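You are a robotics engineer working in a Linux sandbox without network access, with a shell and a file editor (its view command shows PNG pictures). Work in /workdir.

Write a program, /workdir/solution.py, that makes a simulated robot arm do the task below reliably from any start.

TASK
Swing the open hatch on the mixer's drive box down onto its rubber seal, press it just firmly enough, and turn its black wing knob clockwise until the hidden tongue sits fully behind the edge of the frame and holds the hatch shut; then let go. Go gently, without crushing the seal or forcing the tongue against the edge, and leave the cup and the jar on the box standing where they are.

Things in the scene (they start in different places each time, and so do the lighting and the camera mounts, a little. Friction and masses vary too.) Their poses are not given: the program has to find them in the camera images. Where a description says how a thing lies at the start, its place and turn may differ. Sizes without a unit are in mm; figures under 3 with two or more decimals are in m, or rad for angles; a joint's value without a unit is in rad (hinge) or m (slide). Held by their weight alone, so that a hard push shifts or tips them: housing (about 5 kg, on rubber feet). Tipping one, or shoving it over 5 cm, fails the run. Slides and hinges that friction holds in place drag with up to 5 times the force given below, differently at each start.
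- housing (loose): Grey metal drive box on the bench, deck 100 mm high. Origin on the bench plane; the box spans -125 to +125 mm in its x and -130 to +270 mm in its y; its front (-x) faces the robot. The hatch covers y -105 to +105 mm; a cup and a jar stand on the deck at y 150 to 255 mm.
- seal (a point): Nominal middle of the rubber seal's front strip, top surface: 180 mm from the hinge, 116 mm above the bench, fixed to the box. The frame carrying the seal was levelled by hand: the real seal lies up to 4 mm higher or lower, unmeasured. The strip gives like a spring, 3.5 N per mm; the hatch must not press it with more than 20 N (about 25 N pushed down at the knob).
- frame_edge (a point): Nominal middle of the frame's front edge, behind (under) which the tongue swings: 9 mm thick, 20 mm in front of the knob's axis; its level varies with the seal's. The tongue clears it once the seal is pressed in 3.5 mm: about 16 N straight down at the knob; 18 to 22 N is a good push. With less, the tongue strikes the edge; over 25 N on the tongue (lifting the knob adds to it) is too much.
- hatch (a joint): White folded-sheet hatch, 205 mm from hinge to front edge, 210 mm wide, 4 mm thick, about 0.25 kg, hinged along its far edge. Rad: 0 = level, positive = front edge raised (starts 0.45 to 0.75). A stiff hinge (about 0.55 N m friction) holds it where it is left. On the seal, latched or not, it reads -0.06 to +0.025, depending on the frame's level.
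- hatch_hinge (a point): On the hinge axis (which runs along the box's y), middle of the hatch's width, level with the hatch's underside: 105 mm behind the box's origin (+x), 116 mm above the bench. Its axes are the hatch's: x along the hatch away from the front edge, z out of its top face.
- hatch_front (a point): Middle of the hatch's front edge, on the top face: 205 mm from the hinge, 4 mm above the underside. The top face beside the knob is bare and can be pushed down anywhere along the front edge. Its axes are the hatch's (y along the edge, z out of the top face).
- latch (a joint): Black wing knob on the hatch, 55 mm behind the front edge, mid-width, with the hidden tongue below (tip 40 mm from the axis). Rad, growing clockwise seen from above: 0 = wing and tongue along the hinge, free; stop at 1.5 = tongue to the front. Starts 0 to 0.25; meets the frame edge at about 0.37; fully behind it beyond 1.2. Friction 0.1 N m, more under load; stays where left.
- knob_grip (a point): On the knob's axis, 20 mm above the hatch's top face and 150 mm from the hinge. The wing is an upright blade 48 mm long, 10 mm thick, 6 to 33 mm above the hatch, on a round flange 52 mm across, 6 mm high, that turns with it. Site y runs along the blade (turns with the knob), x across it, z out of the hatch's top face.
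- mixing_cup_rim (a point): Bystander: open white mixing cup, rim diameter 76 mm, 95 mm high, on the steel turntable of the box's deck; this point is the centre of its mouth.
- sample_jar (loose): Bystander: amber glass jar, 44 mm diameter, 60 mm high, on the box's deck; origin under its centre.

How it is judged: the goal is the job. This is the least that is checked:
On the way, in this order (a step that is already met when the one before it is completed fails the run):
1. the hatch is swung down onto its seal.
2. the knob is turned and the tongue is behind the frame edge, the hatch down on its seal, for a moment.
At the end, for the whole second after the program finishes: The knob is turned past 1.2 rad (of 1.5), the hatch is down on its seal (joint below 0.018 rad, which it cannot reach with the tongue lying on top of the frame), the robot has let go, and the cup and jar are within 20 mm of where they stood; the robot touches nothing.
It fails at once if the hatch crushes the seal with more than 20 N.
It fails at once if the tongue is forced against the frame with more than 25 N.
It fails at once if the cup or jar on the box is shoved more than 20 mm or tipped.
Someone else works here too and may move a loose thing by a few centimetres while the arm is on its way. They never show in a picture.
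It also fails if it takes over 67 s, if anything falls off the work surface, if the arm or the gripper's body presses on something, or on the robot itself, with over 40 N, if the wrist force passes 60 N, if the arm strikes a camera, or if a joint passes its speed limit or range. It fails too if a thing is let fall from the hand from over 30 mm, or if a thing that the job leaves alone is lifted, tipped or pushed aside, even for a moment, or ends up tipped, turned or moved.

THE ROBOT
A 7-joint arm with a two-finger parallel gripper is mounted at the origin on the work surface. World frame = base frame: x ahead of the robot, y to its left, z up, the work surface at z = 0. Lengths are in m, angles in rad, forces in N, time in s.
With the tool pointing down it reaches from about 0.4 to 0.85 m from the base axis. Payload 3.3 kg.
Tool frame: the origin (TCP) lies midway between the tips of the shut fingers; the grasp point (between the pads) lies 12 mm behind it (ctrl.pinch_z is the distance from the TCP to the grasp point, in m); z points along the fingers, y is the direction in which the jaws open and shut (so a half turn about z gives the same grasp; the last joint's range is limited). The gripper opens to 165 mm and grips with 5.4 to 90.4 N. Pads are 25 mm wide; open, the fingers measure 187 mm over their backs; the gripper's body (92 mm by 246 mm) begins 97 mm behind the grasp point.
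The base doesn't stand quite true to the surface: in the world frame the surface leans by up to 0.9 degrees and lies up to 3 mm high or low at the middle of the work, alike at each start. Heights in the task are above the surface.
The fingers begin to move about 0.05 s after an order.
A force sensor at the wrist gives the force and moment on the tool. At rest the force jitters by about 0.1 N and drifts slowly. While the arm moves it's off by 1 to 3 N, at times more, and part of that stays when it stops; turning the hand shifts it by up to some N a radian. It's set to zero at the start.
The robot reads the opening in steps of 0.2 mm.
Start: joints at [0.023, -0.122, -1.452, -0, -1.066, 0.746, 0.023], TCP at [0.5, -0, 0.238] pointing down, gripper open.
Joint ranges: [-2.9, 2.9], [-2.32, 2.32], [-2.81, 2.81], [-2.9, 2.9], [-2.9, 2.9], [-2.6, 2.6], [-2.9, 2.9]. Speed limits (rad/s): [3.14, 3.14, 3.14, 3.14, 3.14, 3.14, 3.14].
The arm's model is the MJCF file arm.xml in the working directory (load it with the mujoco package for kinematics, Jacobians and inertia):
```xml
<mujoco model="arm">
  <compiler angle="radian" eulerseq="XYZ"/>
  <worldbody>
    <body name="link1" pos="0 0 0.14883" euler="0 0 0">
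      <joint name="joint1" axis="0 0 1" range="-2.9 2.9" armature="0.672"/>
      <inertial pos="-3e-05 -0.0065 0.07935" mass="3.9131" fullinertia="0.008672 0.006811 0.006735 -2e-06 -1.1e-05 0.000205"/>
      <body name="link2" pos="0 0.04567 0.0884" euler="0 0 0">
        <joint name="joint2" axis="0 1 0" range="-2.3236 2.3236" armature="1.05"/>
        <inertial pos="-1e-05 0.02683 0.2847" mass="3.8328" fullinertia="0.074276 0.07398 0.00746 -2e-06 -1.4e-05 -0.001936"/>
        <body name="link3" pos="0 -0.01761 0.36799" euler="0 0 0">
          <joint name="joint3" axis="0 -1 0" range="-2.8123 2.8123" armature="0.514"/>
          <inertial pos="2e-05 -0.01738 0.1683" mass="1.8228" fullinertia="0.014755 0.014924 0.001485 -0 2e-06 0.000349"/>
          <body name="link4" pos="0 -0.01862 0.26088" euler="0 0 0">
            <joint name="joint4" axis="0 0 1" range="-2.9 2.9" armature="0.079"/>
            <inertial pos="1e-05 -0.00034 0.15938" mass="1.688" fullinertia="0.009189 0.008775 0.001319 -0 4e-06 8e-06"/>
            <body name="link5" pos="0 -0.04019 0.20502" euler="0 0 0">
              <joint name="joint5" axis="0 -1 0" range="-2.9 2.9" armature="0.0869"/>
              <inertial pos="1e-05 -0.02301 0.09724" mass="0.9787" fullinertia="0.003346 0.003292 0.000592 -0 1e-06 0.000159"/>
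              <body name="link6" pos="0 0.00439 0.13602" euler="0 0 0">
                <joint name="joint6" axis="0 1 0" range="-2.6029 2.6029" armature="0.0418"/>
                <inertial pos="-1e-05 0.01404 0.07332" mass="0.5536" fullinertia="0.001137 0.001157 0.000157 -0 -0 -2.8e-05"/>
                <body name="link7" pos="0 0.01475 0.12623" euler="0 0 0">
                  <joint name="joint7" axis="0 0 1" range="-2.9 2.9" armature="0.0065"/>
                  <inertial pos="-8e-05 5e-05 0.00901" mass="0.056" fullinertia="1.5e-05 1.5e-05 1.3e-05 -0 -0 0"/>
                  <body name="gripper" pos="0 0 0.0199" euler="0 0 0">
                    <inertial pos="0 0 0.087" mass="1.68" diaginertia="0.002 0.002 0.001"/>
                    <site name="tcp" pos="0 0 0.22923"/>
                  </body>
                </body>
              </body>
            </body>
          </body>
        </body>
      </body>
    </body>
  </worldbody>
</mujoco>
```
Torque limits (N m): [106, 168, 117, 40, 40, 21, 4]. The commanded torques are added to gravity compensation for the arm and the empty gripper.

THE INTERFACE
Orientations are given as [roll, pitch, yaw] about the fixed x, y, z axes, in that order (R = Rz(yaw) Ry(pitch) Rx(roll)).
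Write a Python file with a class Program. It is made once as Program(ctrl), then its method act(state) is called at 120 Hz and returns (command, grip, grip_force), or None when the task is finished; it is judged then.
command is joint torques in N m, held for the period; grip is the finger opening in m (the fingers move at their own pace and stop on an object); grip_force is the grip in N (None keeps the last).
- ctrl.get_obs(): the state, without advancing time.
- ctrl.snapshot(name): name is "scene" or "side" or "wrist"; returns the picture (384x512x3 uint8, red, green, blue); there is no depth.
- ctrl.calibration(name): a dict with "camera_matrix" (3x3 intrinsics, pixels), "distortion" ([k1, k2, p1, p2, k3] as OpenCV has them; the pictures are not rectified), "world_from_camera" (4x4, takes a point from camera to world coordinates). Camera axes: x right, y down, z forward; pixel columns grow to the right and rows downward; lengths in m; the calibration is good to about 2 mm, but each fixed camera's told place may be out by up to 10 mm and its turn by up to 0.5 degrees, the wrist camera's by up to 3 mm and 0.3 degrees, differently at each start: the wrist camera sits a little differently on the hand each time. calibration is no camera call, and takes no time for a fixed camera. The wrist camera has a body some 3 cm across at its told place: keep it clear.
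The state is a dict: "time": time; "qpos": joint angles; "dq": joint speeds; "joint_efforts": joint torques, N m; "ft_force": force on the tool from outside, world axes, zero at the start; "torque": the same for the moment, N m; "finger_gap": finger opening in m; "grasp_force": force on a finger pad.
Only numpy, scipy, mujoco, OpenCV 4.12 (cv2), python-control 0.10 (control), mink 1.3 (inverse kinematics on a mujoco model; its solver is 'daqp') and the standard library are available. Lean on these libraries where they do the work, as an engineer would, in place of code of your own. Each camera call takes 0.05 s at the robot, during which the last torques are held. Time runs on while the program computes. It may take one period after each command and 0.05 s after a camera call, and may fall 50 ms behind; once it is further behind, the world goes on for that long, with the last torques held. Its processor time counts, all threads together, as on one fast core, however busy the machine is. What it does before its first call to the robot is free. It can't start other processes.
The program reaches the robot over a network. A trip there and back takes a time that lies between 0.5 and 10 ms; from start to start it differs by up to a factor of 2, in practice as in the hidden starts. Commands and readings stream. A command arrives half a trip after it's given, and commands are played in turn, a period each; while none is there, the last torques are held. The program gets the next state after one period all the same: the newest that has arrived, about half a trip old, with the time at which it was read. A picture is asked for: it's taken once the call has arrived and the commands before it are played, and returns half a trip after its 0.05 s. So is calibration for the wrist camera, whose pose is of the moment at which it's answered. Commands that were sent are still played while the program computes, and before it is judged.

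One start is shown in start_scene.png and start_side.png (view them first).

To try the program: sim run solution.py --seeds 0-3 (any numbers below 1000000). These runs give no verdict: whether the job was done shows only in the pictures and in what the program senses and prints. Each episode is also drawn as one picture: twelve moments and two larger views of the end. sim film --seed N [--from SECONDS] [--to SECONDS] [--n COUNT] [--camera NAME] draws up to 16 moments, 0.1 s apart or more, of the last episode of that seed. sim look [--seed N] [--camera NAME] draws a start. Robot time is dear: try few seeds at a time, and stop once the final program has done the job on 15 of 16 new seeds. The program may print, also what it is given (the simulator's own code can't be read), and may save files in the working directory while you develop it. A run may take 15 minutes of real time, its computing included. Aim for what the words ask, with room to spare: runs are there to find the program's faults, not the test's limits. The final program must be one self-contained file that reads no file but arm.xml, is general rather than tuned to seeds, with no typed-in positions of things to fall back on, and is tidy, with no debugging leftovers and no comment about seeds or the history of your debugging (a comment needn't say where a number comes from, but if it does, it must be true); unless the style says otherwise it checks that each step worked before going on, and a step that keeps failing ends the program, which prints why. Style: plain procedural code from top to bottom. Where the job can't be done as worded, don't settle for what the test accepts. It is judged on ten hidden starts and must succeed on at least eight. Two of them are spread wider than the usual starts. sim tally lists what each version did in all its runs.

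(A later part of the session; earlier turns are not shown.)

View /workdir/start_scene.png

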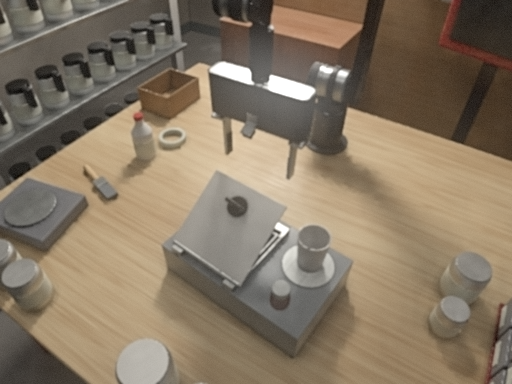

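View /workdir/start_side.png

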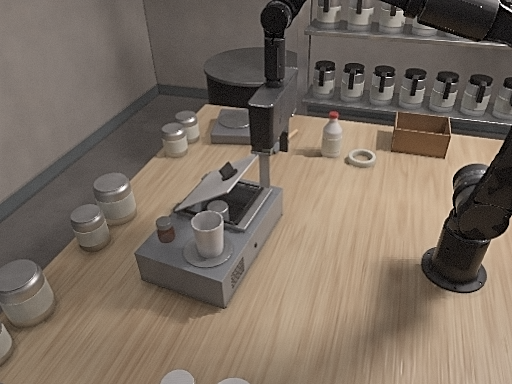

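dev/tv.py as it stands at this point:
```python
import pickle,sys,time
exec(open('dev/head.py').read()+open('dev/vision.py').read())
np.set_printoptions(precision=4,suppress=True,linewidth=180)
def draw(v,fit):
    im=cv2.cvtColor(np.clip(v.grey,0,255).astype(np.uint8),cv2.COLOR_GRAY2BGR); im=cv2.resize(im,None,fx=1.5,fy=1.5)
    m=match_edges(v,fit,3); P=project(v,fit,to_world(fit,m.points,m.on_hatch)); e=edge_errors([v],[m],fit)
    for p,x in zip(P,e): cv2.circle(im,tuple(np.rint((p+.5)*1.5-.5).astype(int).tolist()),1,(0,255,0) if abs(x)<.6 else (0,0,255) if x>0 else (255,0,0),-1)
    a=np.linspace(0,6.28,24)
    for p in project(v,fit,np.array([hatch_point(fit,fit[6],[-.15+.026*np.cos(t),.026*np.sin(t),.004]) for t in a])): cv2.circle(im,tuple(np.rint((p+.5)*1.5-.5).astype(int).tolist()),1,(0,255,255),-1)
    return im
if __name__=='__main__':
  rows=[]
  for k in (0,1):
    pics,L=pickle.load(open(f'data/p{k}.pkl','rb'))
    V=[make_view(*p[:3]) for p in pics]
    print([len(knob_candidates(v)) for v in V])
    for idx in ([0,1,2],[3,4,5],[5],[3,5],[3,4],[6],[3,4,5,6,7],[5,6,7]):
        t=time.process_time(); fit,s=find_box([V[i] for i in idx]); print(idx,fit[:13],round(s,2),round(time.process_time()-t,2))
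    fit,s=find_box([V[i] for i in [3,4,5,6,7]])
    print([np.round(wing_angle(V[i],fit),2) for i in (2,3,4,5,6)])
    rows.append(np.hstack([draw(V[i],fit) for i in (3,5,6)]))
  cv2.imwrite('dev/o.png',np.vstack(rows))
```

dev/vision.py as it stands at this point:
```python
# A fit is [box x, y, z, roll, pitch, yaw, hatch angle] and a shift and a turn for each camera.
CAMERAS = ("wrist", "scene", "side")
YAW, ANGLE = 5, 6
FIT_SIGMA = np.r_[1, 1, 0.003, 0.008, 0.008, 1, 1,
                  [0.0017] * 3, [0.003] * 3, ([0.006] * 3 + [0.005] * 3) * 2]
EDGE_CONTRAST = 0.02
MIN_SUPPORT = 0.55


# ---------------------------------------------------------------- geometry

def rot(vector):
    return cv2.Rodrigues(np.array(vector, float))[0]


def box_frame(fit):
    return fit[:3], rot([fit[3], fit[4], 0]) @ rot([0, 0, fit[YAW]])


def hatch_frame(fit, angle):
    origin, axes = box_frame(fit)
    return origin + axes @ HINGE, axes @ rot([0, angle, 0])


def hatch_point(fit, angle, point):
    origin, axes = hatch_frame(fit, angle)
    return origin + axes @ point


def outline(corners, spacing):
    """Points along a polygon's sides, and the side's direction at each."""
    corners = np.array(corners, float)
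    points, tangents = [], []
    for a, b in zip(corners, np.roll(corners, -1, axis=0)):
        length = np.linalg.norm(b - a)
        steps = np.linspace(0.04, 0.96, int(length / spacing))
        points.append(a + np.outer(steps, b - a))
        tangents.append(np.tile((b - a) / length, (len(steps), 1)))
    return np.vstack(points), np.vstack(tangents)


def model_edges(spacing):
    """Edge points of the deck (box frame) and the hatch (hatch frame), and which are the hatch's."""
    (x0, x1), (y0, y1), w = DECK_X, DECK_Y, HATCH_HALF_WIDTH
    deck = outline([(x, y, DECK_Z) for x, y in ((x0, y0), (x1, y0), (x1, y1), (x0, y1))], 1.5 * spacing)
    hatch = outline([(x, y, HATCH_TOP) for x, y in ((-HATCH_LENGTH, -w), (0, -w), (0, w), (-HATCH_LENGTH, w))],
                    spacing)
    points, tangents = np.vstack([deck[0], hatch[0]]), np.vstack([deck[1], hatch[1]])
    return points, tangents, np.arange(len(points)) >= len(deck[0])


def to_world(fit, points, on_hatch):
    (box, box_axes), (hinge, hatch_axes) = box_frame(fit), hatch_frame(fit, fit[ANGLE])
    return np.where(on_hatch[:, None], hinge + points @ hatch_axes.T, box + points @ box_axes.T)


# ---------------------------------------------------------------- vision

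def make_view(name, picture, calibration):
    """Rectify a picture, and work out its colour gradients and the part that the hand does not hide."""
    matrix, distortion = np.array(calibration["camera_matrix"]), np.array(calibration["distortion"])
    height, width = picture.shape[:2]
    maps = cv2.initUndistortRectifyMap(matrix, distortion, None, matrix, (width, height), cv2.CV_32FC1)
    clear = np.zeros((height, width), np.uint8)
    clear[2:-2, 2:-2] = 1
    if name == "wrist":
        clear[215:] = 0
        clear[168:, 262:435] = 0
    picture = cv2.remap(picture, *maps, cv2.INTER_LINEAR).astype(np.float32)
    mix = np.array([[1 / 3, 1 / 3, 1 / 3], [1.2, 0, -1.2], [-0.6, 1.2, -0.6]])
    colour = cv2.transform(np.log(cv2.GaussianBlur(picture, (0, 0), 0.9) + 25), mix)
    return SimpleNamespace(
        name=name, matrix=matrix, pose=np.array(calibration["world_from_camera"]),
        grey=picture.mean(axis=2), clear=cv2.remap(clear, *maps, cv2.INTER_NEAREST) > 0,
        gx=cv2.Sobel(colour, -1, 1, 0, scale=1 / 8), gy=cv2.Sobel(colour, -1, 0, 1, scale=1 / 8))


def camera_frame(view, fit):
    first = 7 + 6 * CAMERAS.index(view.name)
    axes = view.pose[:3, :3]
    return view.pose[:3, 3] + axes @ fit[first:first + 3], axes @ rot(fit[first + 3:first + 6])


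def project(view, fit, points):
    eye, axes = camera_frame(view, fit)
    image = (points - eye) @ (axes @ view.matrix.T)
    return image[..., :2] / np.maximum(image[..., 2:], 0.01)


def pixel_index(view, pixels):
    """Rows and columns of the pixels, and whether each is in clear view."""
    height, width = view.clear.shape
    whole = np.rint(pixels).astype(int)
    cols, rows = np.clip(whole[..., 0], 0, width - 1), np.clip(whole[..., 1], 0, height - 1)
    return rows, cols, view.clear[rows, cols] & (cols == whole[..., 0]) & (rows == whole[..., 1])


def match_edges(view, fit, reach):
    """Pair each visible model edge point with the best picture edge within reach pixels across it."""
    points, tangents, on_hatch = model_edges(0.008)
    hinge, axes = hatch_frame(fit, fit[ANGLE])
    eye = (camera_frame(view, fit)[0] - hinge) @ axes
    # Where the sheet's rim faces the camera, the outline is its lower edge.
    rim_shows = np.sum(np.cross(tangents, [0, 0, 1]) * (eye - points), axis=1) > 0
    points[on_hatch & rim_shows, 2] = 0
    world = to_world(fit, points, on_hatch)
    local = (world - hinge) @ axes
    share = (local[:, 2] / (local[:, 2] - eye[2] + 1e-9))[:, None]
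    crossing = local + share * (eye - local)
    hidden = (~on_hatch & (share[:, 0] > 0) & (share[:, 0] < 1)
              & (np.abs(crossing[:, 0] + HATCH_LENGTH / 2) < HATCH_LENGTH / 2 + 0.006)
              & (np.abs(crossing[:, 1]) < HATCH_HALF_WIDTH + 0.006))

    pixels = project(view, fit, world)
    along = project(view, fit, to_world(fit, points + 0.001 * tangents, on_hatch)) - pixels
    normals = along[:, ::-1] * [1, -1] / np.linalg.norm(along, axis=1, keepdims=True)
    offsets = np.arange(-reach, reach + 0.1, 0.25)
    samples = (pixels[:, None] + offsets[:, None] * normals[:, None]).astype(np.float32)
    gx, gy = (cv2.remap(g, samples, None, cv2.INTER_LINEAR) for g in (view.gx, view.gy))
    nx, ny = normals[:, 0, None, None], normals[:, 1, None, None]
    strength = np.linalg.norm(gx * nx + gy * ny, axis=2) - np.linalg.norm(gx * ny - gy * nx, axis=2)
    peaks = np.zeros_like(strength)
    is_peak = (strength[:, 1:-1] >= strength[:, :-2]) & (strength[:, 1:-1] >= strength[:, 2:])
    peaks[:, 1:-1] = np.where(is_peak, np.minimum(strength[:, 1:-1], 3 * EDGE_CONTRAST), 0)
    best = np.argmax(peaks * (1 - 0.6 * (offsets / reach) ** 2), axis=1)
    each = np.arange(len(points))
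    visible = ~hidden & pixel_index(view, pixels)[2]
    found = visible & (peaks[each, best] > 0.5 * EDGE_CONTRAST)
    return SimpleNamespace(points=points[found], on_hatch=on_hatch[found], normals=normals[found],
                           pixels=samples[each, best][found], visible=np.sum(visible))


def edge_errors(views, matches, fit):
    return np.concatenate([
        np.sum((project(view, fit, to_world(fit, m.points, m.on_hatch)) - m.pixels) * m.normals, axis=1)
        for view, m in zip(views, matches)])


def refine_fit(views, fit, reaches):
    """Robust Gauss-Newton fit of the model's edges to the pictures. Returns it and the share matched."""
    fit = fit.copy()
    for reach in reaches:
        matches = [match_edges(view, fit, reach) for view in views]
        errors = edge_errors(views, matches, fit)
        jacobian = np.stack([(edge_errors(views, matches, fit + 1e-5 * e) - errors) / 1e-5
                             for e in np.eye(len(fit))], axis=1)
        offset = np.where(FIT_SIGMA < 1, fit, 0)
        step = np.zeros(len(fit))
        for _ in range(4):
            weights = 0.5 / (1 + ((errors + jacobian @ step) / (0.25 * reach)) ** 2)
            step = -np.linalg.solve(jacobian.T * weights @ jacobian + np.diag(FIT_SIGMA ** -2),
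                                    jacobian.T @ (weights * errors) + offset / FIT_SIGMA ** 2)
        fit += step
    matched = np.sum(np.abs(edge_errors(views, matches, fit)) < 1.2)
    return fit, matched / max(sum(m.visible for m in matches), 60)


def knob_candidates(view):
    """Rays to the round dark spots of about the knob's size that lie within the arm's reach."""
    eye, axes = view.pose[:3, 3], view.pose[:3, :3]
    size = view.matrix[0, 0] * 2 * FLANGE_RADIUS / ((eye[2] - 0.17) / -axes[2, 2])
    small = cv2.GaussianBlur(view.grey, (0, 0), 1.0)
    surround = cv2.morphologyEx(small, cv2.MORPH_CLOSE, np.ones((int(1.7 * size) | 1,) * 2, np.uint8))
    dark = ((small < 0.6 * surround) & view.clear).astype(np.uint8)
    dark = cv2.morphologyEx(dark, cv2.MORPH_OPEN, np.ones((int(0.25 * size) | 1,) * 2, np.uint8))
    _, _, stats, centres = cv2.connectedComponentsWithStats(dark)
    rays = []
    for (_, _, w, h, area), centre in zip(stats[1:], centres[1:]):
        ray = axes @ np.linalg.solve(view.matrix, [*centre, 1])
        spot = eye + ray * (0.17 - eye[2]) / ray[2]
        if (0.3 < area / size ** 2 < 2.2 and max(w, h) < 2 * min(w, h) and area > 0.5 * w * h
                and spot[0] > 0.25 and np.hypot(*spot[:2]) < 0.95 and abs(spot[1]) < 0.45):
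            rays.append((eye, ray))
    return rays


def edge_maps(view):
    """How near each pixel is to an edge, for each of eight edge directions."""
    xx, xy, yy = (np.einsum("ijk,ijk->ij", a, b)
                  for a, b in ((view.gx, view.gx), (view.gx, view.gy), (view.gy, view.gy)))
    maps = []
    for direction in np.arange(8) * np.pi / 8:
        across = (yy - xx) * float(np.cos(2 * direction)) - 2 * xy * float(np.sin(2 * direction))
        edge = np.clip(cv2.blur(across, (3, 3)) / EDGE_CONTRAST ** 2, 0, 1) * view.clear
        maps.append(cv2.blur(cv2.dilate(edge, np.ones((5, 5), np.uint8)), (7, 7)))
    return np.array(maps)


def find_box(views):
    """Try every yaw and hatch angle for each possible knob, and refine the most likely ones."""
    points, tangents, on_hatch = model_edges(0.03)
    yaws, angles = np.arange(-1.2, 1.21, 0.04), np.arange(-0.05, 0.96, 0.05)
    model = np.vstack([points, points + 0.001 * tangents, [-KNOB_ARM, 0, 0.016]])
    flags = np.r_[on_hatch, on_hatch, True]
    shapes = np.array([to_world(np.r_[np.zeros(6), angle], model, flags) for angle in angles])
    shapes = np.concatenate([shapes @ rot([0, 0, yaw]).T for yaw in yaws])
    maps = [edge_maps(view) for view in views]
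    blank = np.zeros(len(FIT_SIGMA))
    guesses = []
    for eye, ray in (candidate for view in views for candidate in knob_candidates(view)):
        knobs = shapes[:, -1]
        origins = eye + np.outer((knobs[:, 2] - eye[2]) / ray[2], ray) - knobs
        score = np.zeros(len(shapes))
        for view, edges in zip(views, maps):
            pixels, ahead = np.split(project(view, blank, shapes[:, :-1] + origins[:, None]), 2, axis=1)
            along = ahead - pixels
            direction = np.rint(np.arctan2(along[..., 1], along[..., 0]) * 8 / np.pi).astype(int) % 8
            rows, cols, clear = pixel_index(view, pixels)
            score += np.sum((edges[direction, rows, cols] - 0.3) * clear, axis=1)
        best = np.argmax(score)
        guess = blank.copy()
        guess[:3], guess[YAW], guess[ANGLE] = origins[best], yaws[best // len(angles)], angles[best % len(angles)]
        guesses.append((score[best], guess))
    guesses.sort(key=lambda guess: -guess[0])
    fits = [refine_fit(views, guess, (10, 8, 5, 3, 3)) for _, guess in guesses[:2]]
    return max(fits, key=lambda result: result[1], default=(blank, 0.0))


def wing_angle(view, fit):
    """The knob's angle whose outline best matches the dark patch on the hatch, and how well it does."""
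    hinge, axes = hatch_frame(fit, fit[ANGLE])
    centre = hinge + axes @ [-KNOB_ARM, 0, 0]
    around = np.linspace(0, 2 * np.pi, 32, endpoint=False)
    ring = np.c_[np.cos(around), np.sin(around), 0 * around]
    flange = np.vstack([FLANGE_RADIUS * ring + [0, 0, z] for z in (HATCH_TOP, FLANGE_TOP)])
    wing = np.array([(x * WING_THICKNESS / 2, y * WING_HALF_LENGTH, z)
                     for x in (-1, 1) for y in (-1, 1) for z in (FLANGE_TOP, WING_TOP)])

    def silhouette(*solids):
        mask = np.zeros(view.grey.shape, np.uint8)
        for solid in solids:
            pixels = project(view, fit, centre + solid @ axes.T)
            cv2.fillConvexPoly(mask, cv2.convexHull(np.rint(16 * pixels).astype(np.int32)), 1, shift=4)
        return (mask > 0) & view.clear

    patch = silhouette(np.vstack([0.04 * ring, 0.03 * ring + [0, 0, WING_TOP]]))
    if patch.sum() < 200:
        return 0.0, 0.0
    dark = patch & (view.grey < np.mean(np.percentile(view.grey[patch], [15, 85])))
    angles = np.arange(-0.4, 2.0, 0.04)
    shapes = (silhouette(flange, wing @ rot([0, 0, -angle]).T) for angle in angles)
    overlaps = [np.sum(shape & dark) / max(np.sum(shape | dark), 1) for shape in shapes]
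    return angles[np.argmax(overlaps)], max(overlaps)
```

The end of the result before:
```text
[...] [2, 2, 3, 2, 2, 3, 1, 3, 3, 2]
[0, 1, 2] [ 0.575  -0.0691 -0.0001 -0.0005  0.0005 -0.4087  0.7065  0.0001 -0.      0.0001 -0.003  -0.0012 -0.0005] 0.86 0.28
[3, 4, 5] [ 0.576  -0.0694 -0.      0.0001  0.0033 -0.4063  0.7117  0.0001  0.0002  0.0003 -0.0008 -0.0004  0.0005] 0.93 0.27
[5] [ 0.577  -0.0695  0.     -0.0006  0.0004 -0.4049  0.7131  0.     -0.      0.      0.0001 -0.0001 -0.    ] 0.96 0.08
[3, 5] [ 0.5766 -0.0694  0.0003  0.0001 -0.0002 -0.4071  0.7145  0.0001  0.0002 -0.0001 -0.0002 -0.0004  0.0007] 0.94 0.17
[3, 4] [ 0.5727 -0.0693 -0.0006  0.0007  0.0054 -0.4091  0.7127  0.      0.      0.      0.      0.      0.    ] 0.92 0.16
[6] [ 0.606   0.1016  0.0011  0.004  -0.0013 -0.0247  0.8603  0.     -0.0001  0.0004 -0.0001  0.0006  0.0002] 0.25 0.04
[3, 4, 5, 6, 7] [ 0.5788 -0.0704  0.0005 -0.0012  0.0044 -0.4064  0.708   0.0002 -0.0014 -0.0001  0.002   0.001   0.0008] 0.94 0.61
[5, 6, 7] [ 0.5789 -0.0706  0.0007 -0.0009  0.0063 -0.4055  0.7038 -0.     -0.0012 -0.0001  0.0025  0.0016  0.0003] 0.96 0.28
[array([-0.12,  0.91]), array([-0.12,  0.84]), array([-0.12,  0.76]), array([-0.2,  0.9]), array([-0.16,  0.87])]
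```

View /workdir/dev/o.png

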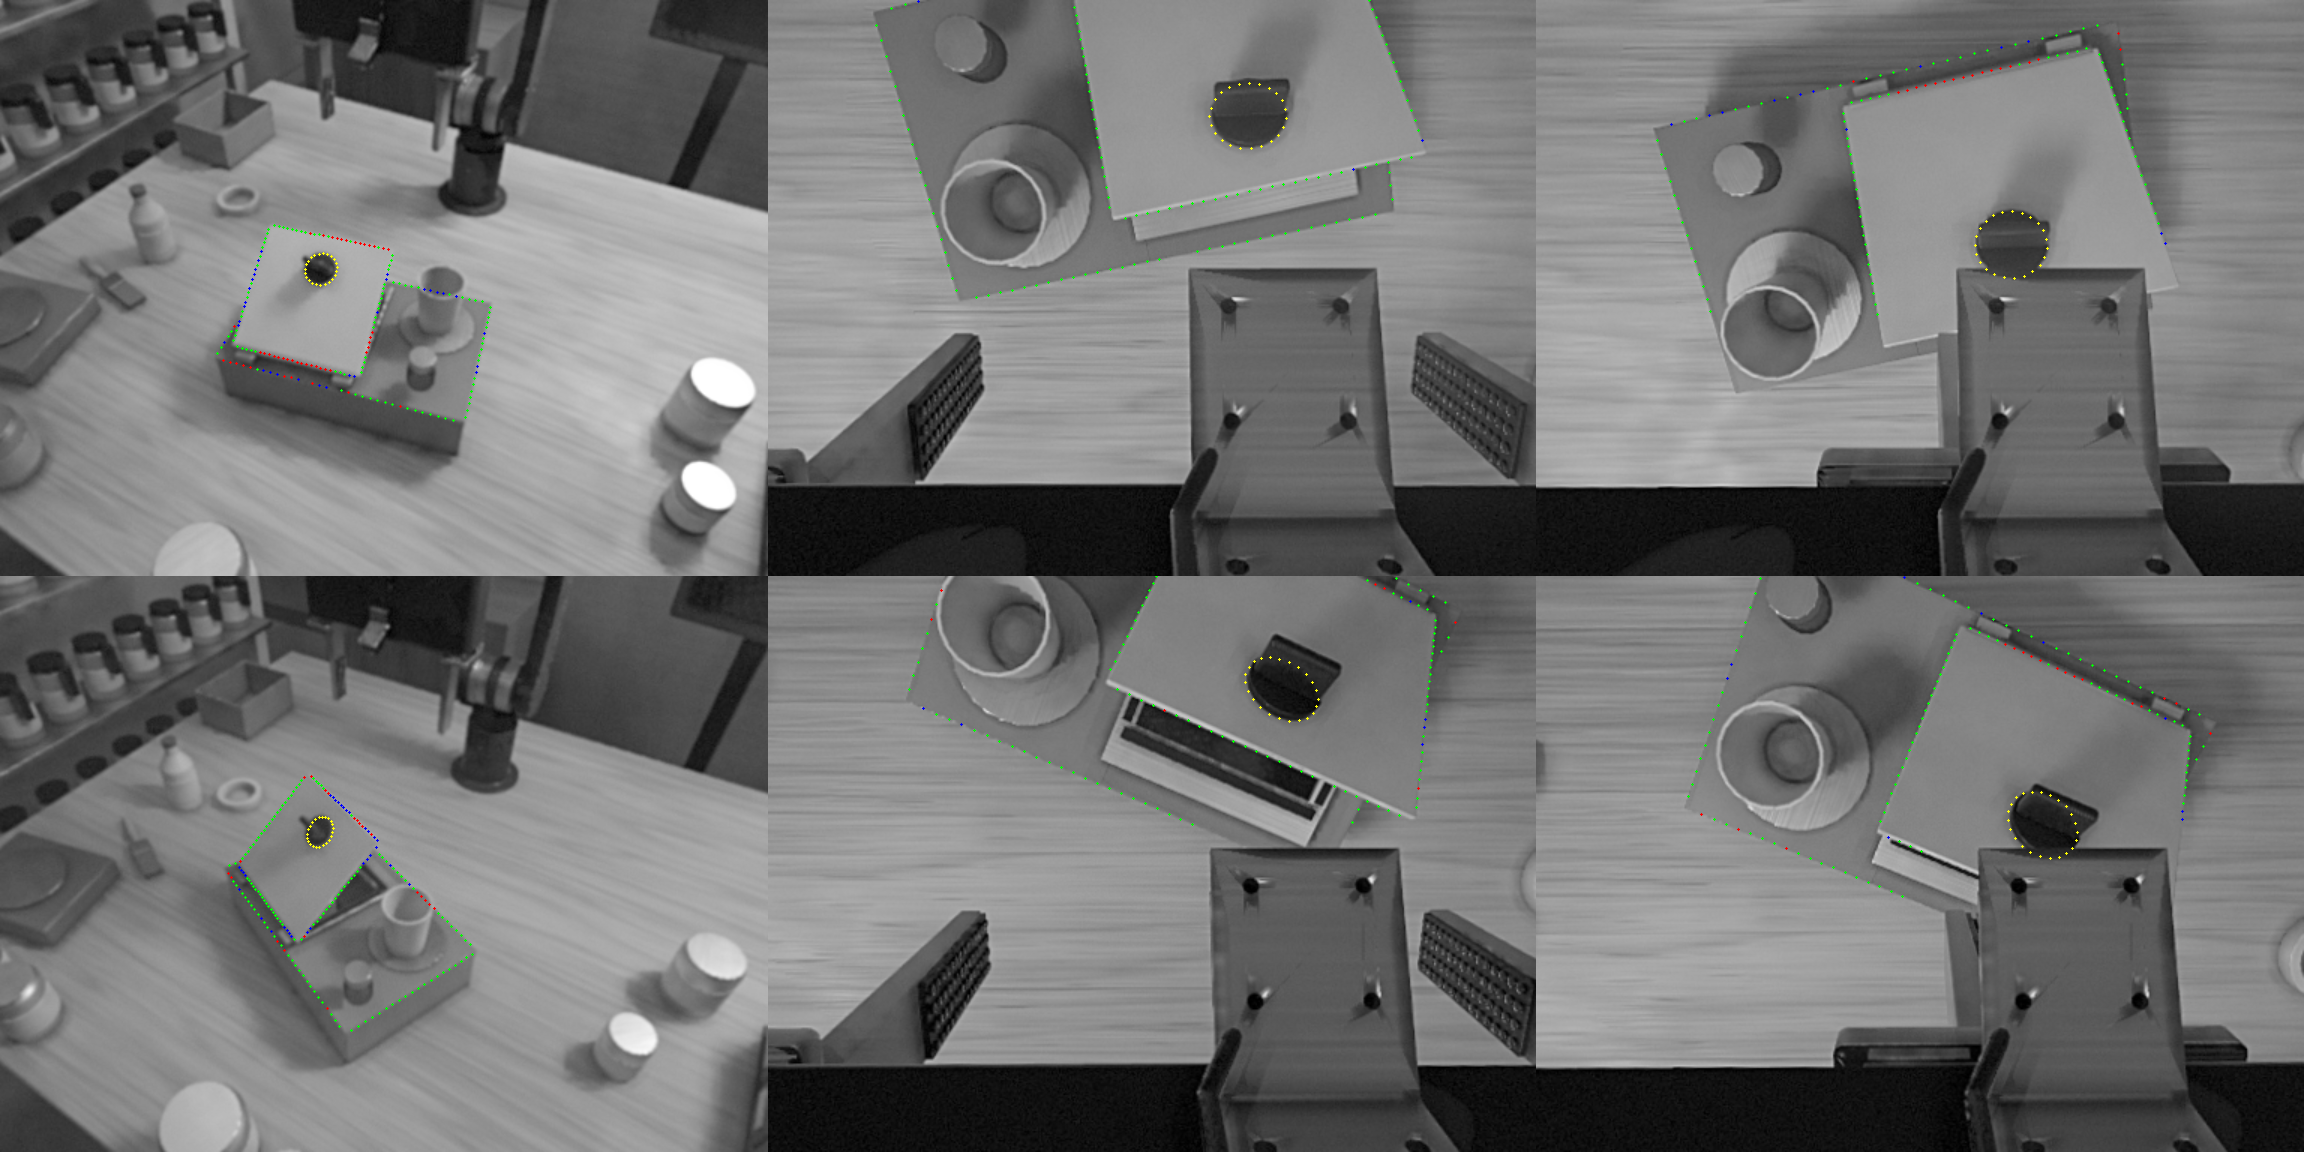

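```bash
cd /workdir; python - <<'E'
s=open('dev/vision.py').read()
s=s.replace('''def find_box(views):
    """Try every yaw and hatch angle for each possible knob, and refine the most likely ones."""''','''def find_box(views, earlier=None):
    """Try every yaw and hatch angle for each possible knob; refine the likeliest and any earlier fit."""''')
s=s.replace('''    fits = [refine_fit(views, guess, (10, 8, 5, 3, 3)) for _, guess in guesses[:2]]
''','''    starts = [guess for _, guess in guesses[:2]] + ([] if earlier is None else [earlier])
    fits = [refine_fit(views, start, (10, 8, 5, 3, 3)) for start in starts]
''')
a=s.index('    def silhouette'); 
s=s[:a]+'''    def silhouette(*solids, shift=0):
        mask = np.zeros(view.grey.shape, np.uint8)
        for solid in solids:
            pixels = project(view, fit, centre + solid @ axes.T) + shift
            cv2.fillConvexPoly(mask, cv2.convexHull(np.rint(16 * pixels).astype(np.int32)), 1, shift=4)
        return mask * view.clear

    def centroid(mask):
        moments = cv2.moments(mask, True)
        return np.array([moments["m10"], moments["m01"]]) / max(moments["m00"], 1)

    patch = silhouette(np.vstack([0.038 * ring, 0.032 * ring + [0, 0, WING_TOP]]))
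    if np.count_nonzero(patch) < 200:
        return 0.0, 0.0
    dark = patch * (view.grey < np.mean(np.percentile(view.grey[patch > 0], [25, 80])))
    angles, overlaps = np.arange(-0.4, 2.0, 0.04), []
    for angle in angles:
        solids = flange, wing @ rot([0, 0, -angle]).T
        shape = silhouette(*solids, shift=centroid(dark) - centroid(silhouette(*solids)))
        overlaps.append(np.count_nonzero(shape & dark) / max(np.count_nonzero(shape | dark), 1))
    return angles[np.argmax(overlaps)], max(overlaps)


'''
# constants to the head
i=s.index('\n\n# ------'); 
open('dev/vconst.py','w').write(s[:i]+'\n'); open('dev/vision.py','w').write(s[i:])
E
sed -i "s#open('dev/head.py').read()+#open('dev/head.py').read()+open('dev/vconst.py').read()+#" dev/tv.py
cat > dev/mconst.py <<'E'
# The arm's servo. The gains are per unit of inertia; the last joint is driven harder.
DT = 1 / 120
KP, KD, KI = 500.0, 36.0, 2000.0
LAST_JOINT_KP, LAST_JOINT_KI = 6.0, 30.0
JOINT_FRICTION = np.array([1.3, 3.2, 2.8, 0.4, 0.6, 0.3, 0.06])
TORQUE_LIMIT = np.array([106, 168, 117, 40, 40, 21, 4])
SENSOR_BEHIND_TCP = 0.229
TOOL_DOWN = np.diag([-1.0, 1.0, -1.0])
OPEN_GAP, STRADDLE_GAP, PAD_WIDTH, GRIP_FORCE = 0.165, 0.030, 0.025, 55.0

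# The job. Loads are moments about the hinge, given as N straight down at the knob.
LOOK_HEIGHT = 0.38
PUSH_ARM, PUSH_SIDE = 0.178, -0.062
AJAR = 0.17
DRAG_FROM, DRAG_TO, LOWEST_ANGLE = 0.095, 0.058, -0.085
SEAL_LOAD, EXTRA_LOAD = 19.3, 1.3    # over the hinge's drag: 14.7 N clears the tongue, 24 N crushes the seal
WING_GRASPED, WING_FREE, WING_BEHIND, WING_TURNED = 0.08, 0.29, 1.2, 1.46
BLOCKED_TORQUE = 0.25
TRIES, LAST_TRY_TIME = 4, 40.0
E
cat > dev/motion.py <<'E'
# ---------------------------------------------------------------- arm
# Functions that take time are generators: each yield is one period's command.

def make_arm(ctrl):
    model = mujoco.MjModel.from_xml_path("arm.xml")
    data = mujoco.MjData(model)
    state = ctrl.get_obs()
    home = np.array(state["qpos"])
    arm = SimpleNamespace(ctrl=ctrl, model=model, data=data, state=state, home=home, q=home.copy(),
                          speed=np.zeros(7), integral=np.zeros(7), spring=np.zeros(7), gap=OPEN_GAP,
                          wrench=np.zeros(6), tare=np.zeros(6), slide=np.zeros(3))
    return arm


def tool_pose(arm, q):
    arm.data.qpos[:] = q
    mujoco.mj_kinematics(arm.model, arm.data)
    return arm.data.site_xpos[0].copy(), arm.data.site_xmat[0].reshape(3, 3).copy()


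def measured_pose(arm):
    return tool_pose(arm, arm.state["qpos"])


def servo(arm, position, axes):
    """One period of joint PID with friction feed-forward, the reference stepping to the given tool pose."""
    now, now_axes = tool_pose(arm, arm.q)
    mujoco.mj_forward(arm.model, arm.data)
    jacobian, inertia = np.zeros((6, 7)), np.zeros((7, 7))
    mujoco.mj_jacSite(arm.model, arm.data, jacobian[:3], jacobian[3:], 0)
    for row, unit in zip(inertia, np.eye(7)):
        mujoco.mj_mulM(arm.model, arm.data, row, unit)
    mobility = np.diag([1, 1, 1, 1, 1, 1, 10.0])
    inverse = mobility @ jacobian.T @ np.linalg.inv(jacobian @ mobility @ jacobian.T + 1e-5 * np.eye(6))
    step = inverse @ np.r_[position - now, Rotation.from_matrix(axes @ now_axes.T).as_rotvec()]
    step /= max(1.0, np.max(np.abs(step)) / (2.2 * DT))
    arm.q = np.clip(arm.q + step, arm.model.jnt_range[:, 0] + 0.08, arm.model.jnt_range[:, 1] - 0.08)
    change = 0.4 * (step / DT - arm.speed)
    arm.speed = arm.speed + change

    error = arm.q - arm.state["qpos"]
    arm.spring = KP * inertia @ error
    arm.spring[6] += LAST_JOINT_KP * error[6]
    arm.integral += KI * DT * inertia @ error
    arm.integral[6] += LAST_JOINT_KI * DT * error[6]
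    arm.integral = np.clip(arm.integral, -0.4 * TORQUE_LIMIT, 0.4 * TORQUE_LIMIT)
    torque = (arm.spring + arm.integral + inertia @ (change / DT + KD * (arm.speed - arm.state["dq"]))
              + JOINT_FRICTION * np.tanh(arm.speed / 0.004))
    yield np.clip(torque, -TORQUE_LIMIT, TORQUE_LIMIT), arm.gap, GRIP_FORCE
    arm.wrench += 0.25 * (np.r_[arm.state["ft_force"], arm.state["torque"]] - arm.wrench)


def halt(arm):
    """Make the present pose the reference, keeping the torque that holds it."""
    arm.q = np.array(arm.state["qpos"])
    arm.integral += arm.spring
    arm.spring, arm.speed = np.zeros(7), np.zeros(7)


def hold(arm, seconds):
    position, axes = tool_pose(arm, arm.q)
    for _ in range(round(seconds / DT)):
        yield from servo(arm, position, axes)


def tare(arm):
    readings = []
    for _ in range(25):
        yield from hold(arm, DT)
        readings.append(arm.wrench.copy())
    arm.tare = np.mean(readings[10:], axis=0)


def contact_force(arm):
    return (arm.wrench - arm.tare)[:3]


def ease(seconds):
    """A smooth run from 0 to 1, one value a period."""
    u = np.linspace(0, 1, round(seconds / DT) + 1)[1:]
    return u ** 3 * (10 - 15 * u + 6 * u ** 2)


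def move(arm, position, axes, speed=0.2, max_force=np.inf):
    """Move straight to a pose. Returns False if a contact stopped it."""
    start, start_axes = tool_pose(arm, arm.q)
    turn = Rotation.from_matrix(axes @ start_axes.T).as_rotvec()
    for u in ease(max(0.5, np.linalg.norm(position - start) / speed, np.linalg.norm(turn) / 0.95)):
        yield from servo(arm, start + u * (position - start), rot(u * turn) @ start_axes)
        if np.linalg.norm(contact_force(arm)) > max_force:
            halt(arm)
            return False
    return True


def back_off(arm, distance):
    position, axes = tool_pose(arm, arm.q)
    yield from move(arm, position - distance * axes[:, 2], axes, speed=0.07)


def servo_yielding(arm, position, axes):
    """Servo, giving way across the fingers so that the knob's axis centres the hand."""
    across = axes[:, :2] @ axes[:, :2].T @ contact_force(arm)
    size = np.linalg.norm(across)
    arm.slide += across / max(size, 1e-6) * np.clip(size - 2.0, 0, 6) * DT / 500
    yield from servo(arm, position + arm.slide, axes)


# ---------------------------------------------------------------- looking

def take_views(arm, names=CAMERAS):
    """Come to rest with no torque commanded, so that the arm stays put during the pause, and take pictures."""
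    yield from hold(arm, 0.3)
    for share in np.linspace(1, 0, 8):
        yield share * arm.integral, arm.gap, GRIP_FORCE
    arm.integral = np.zeros(7)
    shots = [(name, arm.ctrl.snapshot(name), arm.ctrl.calibration(name)) for name in names]
    return [make_view(*shot) for shot in shots]


def hand_axes(frame_axes, turn):
    """The hand pointing down a frame's z; with no turn the jaws lie along y and the camera is on the +x side."""
    return frame_axes @ rot([0, 0, turn]) @ TOOL_DOWN


def go_to_lookout(arm, fit, turn):
    """Rise, and bring the wrist camera over the hatch."""
    position, axes = tool_pose(arm, arm.q)
    clear_height = hatch_point(fit, fit[ANGLE], [-HATCH_LENGTH, 0, WING_TOP])[2] + 0.02
    if position[2] < max(clear_height, 0.19):
        yield from move(arm, np.r_[position[:2], max(clear_height, 0.22)], axes)
    axes = hand_axes(rot([0, 0, fit[YAW]]), turn)
    knob = hatch_point(fit, fit[ANGLE], [-KNOB_ARM, 0, 0])
    yield from move(arm, np.r_[(knob + axes @ [0.065, 0.02, 0])[:2], LOOK_HEIGHT], axes)


def locate(arm, earlier=None):
    """Returns the fit, None if the box is not made out, and the views."""
    views = yield from take_views(arm)
    fit, support = find_box(views, earlier)
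    yield from hold(arm, 0.1)
    return (fit if support > MIN_SUPPORT else None), views


def same_place(fit, other):
    corners = ([-HATCH_LENGTH, y, 0] for y in (-HATCH_HALF_WIDTH, HATCH_HALF_WIDTH))
    return other is not None and all(
        np.linalg.norm(hatch_point(fit, fit[ANGLE], c) - hatch_point(other, other[ANGLE], c)) < 0.010
        for c in corners)


def survey(arm, fit):
    """Look from above the hatch, or from where the hand is if the box has not been seen yet."""
    for _ in range(TRIES):
        if fit is not None:
            yield from go_to_lookout(arm, fit, 0.0)
        found, views = yield from locate(arm, fit)
        if found is not None:
            return found, views
        if fit is None:
            position, axes = tool_pose(arm, arm.q)
            yield from move(arm, position + [0.04, 0, 0.02], axes)
    raise RuntimeError("the box cannot be made out in the pictures")


# ---------------------------------------------------------------- the job
# A step returns None when it has worked, and otherwise what went wrong.

def swing_hatch(arm, fit):
    """Push the hatch down with the shut fingers, beside the knob, until it is just ajar."""
    axes = hand_axes(rot([0, 0, fit[YAW]]), 0.0)

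    def tip(angle):
        # The fingertips touch the slope with their uphill edge.
        return hatch_point(fit, angle, [-PUSH_ARM, PUSH_SIDE, HATCH_TOP]) - axes[:, 0] * PAD_WIDTH / 2

    start = fit[ANGLE] + 0.07
    arm.gap = 0.0
    yield from move(arm, tip(start) + [0, 0, 0.045], axes, speed=0.12)
    found, _ = yield from locate(arm, fit)
    if not same_place(fit, found):
        return "the box has moved"
    yield from tare(arm)
    if not (yield from move(arm, tip(start), axes, speed=0.045, max_force=7)):
        yield from back_off(arm, 0.03)
        return "the fingers met something above the hatch"
    drags, problem = [], None
    for u in ease(max(1.0, (start - AJAR) / 0.16)):
        angle = start + u * (AJAR - start)
        yield from servo(arm, tip(angle), axes)
        push = contact_force(arm) @ hatch_frame(fit, angle)[1][:, 2]
        if angle < fit[ANGLE] - 0.06:
            drags.append(push)
        if push > (np.median(drags) + 9 if len(drags) > 20 else 26):
            halt(arm)
            problem = "the hatch met something on its way down"
            break
    yield from hold(arm, 0.1)
    yield from back_off(arm, 0.05)
    return problem


def knob_pose(fit, angle, wing, lift=0.0):
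    """The tool's pose with the fingertips on the flange and the jaws across the wing."""
    return (hatch_point(fit, angle, [-KNOB_ARM, 0, FLANGE_TOP + lift]),
            hand_axes(hatch_frame(fit, angle)[1], np.pi / 2 - wing))


def knob_reading(arm, fit):
    """The hatch's and the knob's angle as the hand has them, the load on the hatch and the knob's torque."""
    position, axes = measured_pose(arm)
    hinge, level = hatch_frame(fit, 0.0)
    angle = np.arcsin((position - hinge) @ level[:, 2] / np.hypot(KNOB_ARM, FLANGE_TOP)) - FLANGE_TOP / KNOB_ARM
    jaws = axes[:, 1] @ level
    force, moment = np.split(arm.wrench - arm.tare, 2)
    sensor = position - SENSOR_BEHIND_TCP * axes[:, 2]
    load = (moment + np.cross(sensor - hinge, force)) @ level[:, 1] / KNOB_ARM
    load = -force @ axes[:, 2]
    return SimpleNamespace(angle=angle, wing=np.arctan2(jaws[1], -jaws[0]), load=load, torque=-moment @ axes[:, 2])


def grasp_knob(arm, fit):
    """Straddle the wing, seat the fingertips on the flange and shut the jaws."""
    angle = fit[ANGLE]
    arm.gap = STRADDLE_GAP
    yield from move(arm, *knob_pose(fit, angle, WING_GRASPED, 0.045), speed=0.14)
    found, _ = yield from locate(arm, fit)
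    if not same_place(fit, found):
        return "the box has moved"
    yield from tare(arm)
    seated = max(angle - 0.03, min(angle + 0.01, DRAG_FROM))
    if not ((yield from move(arm, *knob_pose(fit, angle, WING_GRASPED, 0.006), speed=0.028, max_force=6))
            and (yield from move(arm, *knob_pose(fit, seated, WING_GRASPED), speed=0.01, max_force=23))):
        return "the fingers met something beside the wing"
    arm.slide = np.zeros(3)
    for u in np.r_[np.linspace(0, 1, 70), np.ones(50)]:
        arm.gap = (1 - u) * STRADDLE_GAP
        yield from servo_yielding(arm, *knob_pose(fit, seated, WING_GRASPED))
    if abs(arm.state["finger_gap"] - WING_THICKNESS) > 0.004:
        return f"the jaws shut to {arm.state['finger_gap'] * 1000:.0f} mm, not on the wing"
    for u in ease(max(0.5, abs(seated - DRAG_FROM) / 0.07)):
        yield from servo_yielding(arm, *knob_pose(fit, seated + u * (DRAG_FROM + 0.01 - seated), WING_GRASPED))
    return None


def measure_drag(arm, fit):
    """The load that it takes to move the hatch slowly while it is still clear of the seal."""
    loads = []
    for angle in np.arange(DRAG_FROM + 0.01, DRAG_TO, -0.025 * DT):
        yield from servo_yielding(arm, *knob_pose(fit, angle, WING_GRASPED))
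        if angle < DRAG_FROM - 0.005:
            loads.append(knob_reading(arm, fit).load)
            if len(loads) > 20 and loads[-1] > np.median(loads) + 6:
                break
    return np.median(loads), angle


def press(arm, fit, angle, load):
    """Lower the hatch, ever more slowly, to the given load. Returns its angle there, or None if not reached."""
    while angle > LOWEST_ANGLE:
        reading = knob_reading(arm, fit)
        if reading.load >= load:
            halt(arm)
            return reading.angle
        angle -= np.interp(load - reading.load, [2, 16], [0.004, 0.025]) * DT
        yield from servo_yielding(arm, *knob_pose(fit, angle, WING_GRASPED))
    return None


def turn_wing(arm, fit, angle):
    """Turn clockwise at a fixed height, until the wing is round or the torque rises over its friction."""
    wing, frictions = WING_GRASPED, []
    while wing < WING_TURNED:
        wing += np.interp(wing, [0.5, 0.7, 1.2, 1.4], [0.22, 0.55, 0.55, 0.2]) * DT
        yield from servo_yielding(arm, *knob_pose(fit, angle, wing))
        reading = knob_reading(arm, fit)
        if reading.wing < WING_FREE:
            frictions.append(reading.torque)
        if reading.torque > (0.9 if reading.wing < WING_FREE else np.median(frictions[-30:]) + BLOCKED_TORQUE):
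            break
    return reading.wing


def latch(arm, fit):
    """Press the hatch into its seal and turn the knob; press a little more if the tongue meets the edge."""
    drag, angle = yield from measure_drag(arm, fit)
    for load in SEAL_LOAD + EXTRA_LOAD * np.arange(3):
        angle = yield from press(arm, fit, angle, drag + load)
        if angle is None:
            return "the seal was not felt"
        wing = yield from turn_wing(arm, fit, angle)
        print(f"hinge drag {drag:.1f} N, pressed {load:.1f} N more to {angle:.3f} rad, knob at {wing:.2f} rad")
        if wing > WING_BEHIND + 0.1:
            yield from unload(arm, fit, angle, wing)
            return None
        for u in ease(0.5 + 2 * abs(wing - WING_GRASPED)):
            yield from servo_yielding(arm, *knob_pose(fit, angle, wing + u * (WING_GRASPED - wing)))
    return "the knob will not turn past the frame's edge"


def unload(arm, fit, angle, wing):
    """Ease off until the tongue has taken the seal's force, without ever pulling on the knob."""
    for lifted in np.arange(angle, angle + 0.025, 0.02 * DT):
        yield from servo_yielding(arm, *knob_pose(fit, lifted, wing))
        if knob_reading(arm, fit).load < 8:
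            break
    halt(arm)


def let_go(arm):
    arm.gap = STRADDLE_GAP
    yield from hold(arm, 0.5)
    yield from back_off(arm, 0.05)


def do_job(arm):
    position, axes = measured_pose(arm)
    yield from move(arm, np.r_[position[0] - 0.03, position[1], LOOK_HEIGHT + 0.02], hand_axes(np.eye(3), 0.0), 0.13)
    fit, views = yield from survey(arm, None)

    problem = None
    for attempt in range(TRIES + 1):
        if fit[ANGLE] < AJAR + 0.1:
            break
        if attempt == TRIES or arm.state["time"] > LAST_TRY_TIME:
            raise RuntimeError(f"the hatch could not be swung down: {problem or 'it is still open'}")
        problem = yield from swing_hatch(arm, fit)
        if problem:
            print(f"swinging the hatch: {problem}")
        fit, views = yield from survey(arm, fit)

    for attempt in range(TRIES):
        # A second view with the hand turned shows up the error in the wrist camera's mounting.
        yield from go_to_lookout(arm, fit, np.pi / 2)
        found, more_views = yield from locate(arm, fit)
        problem = "the box has moved"
        if same_place(fit, found):
            fit, _ = refine_fit([views[0]] + more_views, found, (6, 4, 3, 3))
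            yield from hold(arm, 0.1)
            problem = yield from grasp_knob(arm, fit)
        if problem is None:
            break
        print(f"grasping the knob: {problem}")
        yield from let_go(arm)
        if attempt == TRIES - 1 or arm.state["time"] > LAST_TRY_TIME:
            raise RuntimeError(f"the knob could not be grasped: {problem}")
        fit, views = yield from survey(arm, fit)

    problem = yield from latch(arm, fit)
    yield from let_go(arm)
    if problem:
        raise RuntimeError(problem)

    fit[ANGLE] = 0.0
    fit, views = yield from survey(arm, fit)
    wing, overlap = wing_angle(views[0], fit)
    print(f"seen at the end: hatch at {fit[ANGLE]:.3f} rad, knob at {wing:.2f} rad (outline match {overlap:.2f})")


def run(arm):
    try:
        yield from do_job(arm)
        print("done: the hatch is latched")
    except RuntimeError as reason:
        print(f"stopped: {reason}")
    yield from take_views(arm, ())


class Program:
    def __init__(self, ctrl):
        self.arm = make_arm(ctrl)
        self.commands = run(self.arm)

    def act(self, state):
        self.arm.state = state
        return next(self.commands, None)
E
cat > dev/logtail.py <<'E'

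import pickle as _pk, sys as _sys, time as _tm
_L=[]; _P=[]; _F=[]; _cur={}
_mv=make_view
def make_view(*a):
    _P.append(a); return _mv(*a)
_fb=find_box
def find_box(v,e=None):
    r=_fb(v,e); _F.append((len(_P),r[0].copy(),r[1])); print('t %.1f fit'%_cur['t'],np.round(r[0][:10],4).tolist(),round(r[1],2)); return r
_gk=grasp_knob
def grasp_knob(arm,fit):
    _cur['fit']=fit.copy(); print('joint fit',np.round(fit[:13],4).tolist()); return (yield from _gk(arm,fit))
_Pr=Program
class Program(_Pr):
    def act(s,st):
        _cur['t']=st['time']
        c=super().act(st); a=s.arm
        g=s.commands; names=[]
        while g is not None and hasattr(g,'gi_code'): names.append(g.gi_code.co_name); g=g.gi_yieldfrom
        if c is None:
            _pk.dump((_P,_L,_F,_cur),open('data/r%d.pkl'%(_tm.time_ns()//1000%10**11),'wb')); return c
        _L.append(dict(st,names=names,qref=a.q.copy(),tau=c[0],tare=a.tare.copy(),wr=a.wrench.copy(),slide=a.slide.copy()))
        return c
E
cat > dev/build.sh <<'E'
cd /workdir; cat dev/head.py dev/vconst.py dev/mconst.py dev/vision.py dev/motion.py > solution.py; cat solution.py dev/logtail.py > dev/logged.py
E
python dev/tv.py | grep array; sh dev/build.sh; sim run dev/logged.py --seeds 0
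```

```text
[array([0.24, 0.93]), array([0.12, 0.89]), array([0.04, 0.82]), array([0.2 , 0.92]), array([0.16, 0.96])]
[array([-0.12,  0.92]), array([-0.08,  0.88]), array([1.24, 0.75]), array([-0.04,  0.9 ]), array([-0.08,  0.91])]
seed 0: ran (38.73 s, 2.17 s of it while the program computed)
  peaks (forces smoothed over 0.04 s; joint_speed as a share of its limit): {'wrist_N': 22.57, 'joint_speed': 0.64}
  printed:
    t 1.6 fit [0.5759, -0.0694, -0.0001, -0.0001, 0.0036, -0.4061, 0.712, 0.0001, 0.0002, 0.0002] 0.93
    t 4.2 fit [0.5765, -0.0693, -0.0005, 0.0004, 0.0086, -0.4052, 0.7106, 0.0003, 0.0002, 0.0003] 0.91
    t 12.1 fit [0.5776, -0.0691, 0.0015, 0.0012, 0.0046, -0.4049, 0.1733, 0.0001, 0.0001, 0.0006] 0.9
    t 14.7 fit [0.5766, -0.0719, 0.0002, -0.0008, 0.004, -0.4055, 0.1763, -0.0002, -0.0001, 0.0001] 0.9
    joint fit [0.5788, -0.0713, 0.0013, 0.0005, 0.005, -0.4045, 0.1725, 0.0009, -0.001, 0.0003, 0.0016, 0.001, 0.0017]
    t 17.1 fit [0.5768, -0.0718, -0.0006, 0.0014, 0.0049, -0.4069, 0.1765, -0.0004, -0.0001, -0.0002] 0.87
    hinge drag 3.1 N, pressed 19.3 N more to -0.030 rad, knob at 1.46 rad
    t 36.3 fit [0.5758, -0.0683, 0.0, 0.0027, 0.001, -0.4092, 0.0094, 0.0004, 0.0, 0.0002] 0.92
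    seen at the end: hatch at 0.009 rad, knob at 1.52 rad (outline match 0.93)
    done: the hatch is latched
seed 0 drawn, picture: /workdir/pics/film_3_0.png
1 run
```

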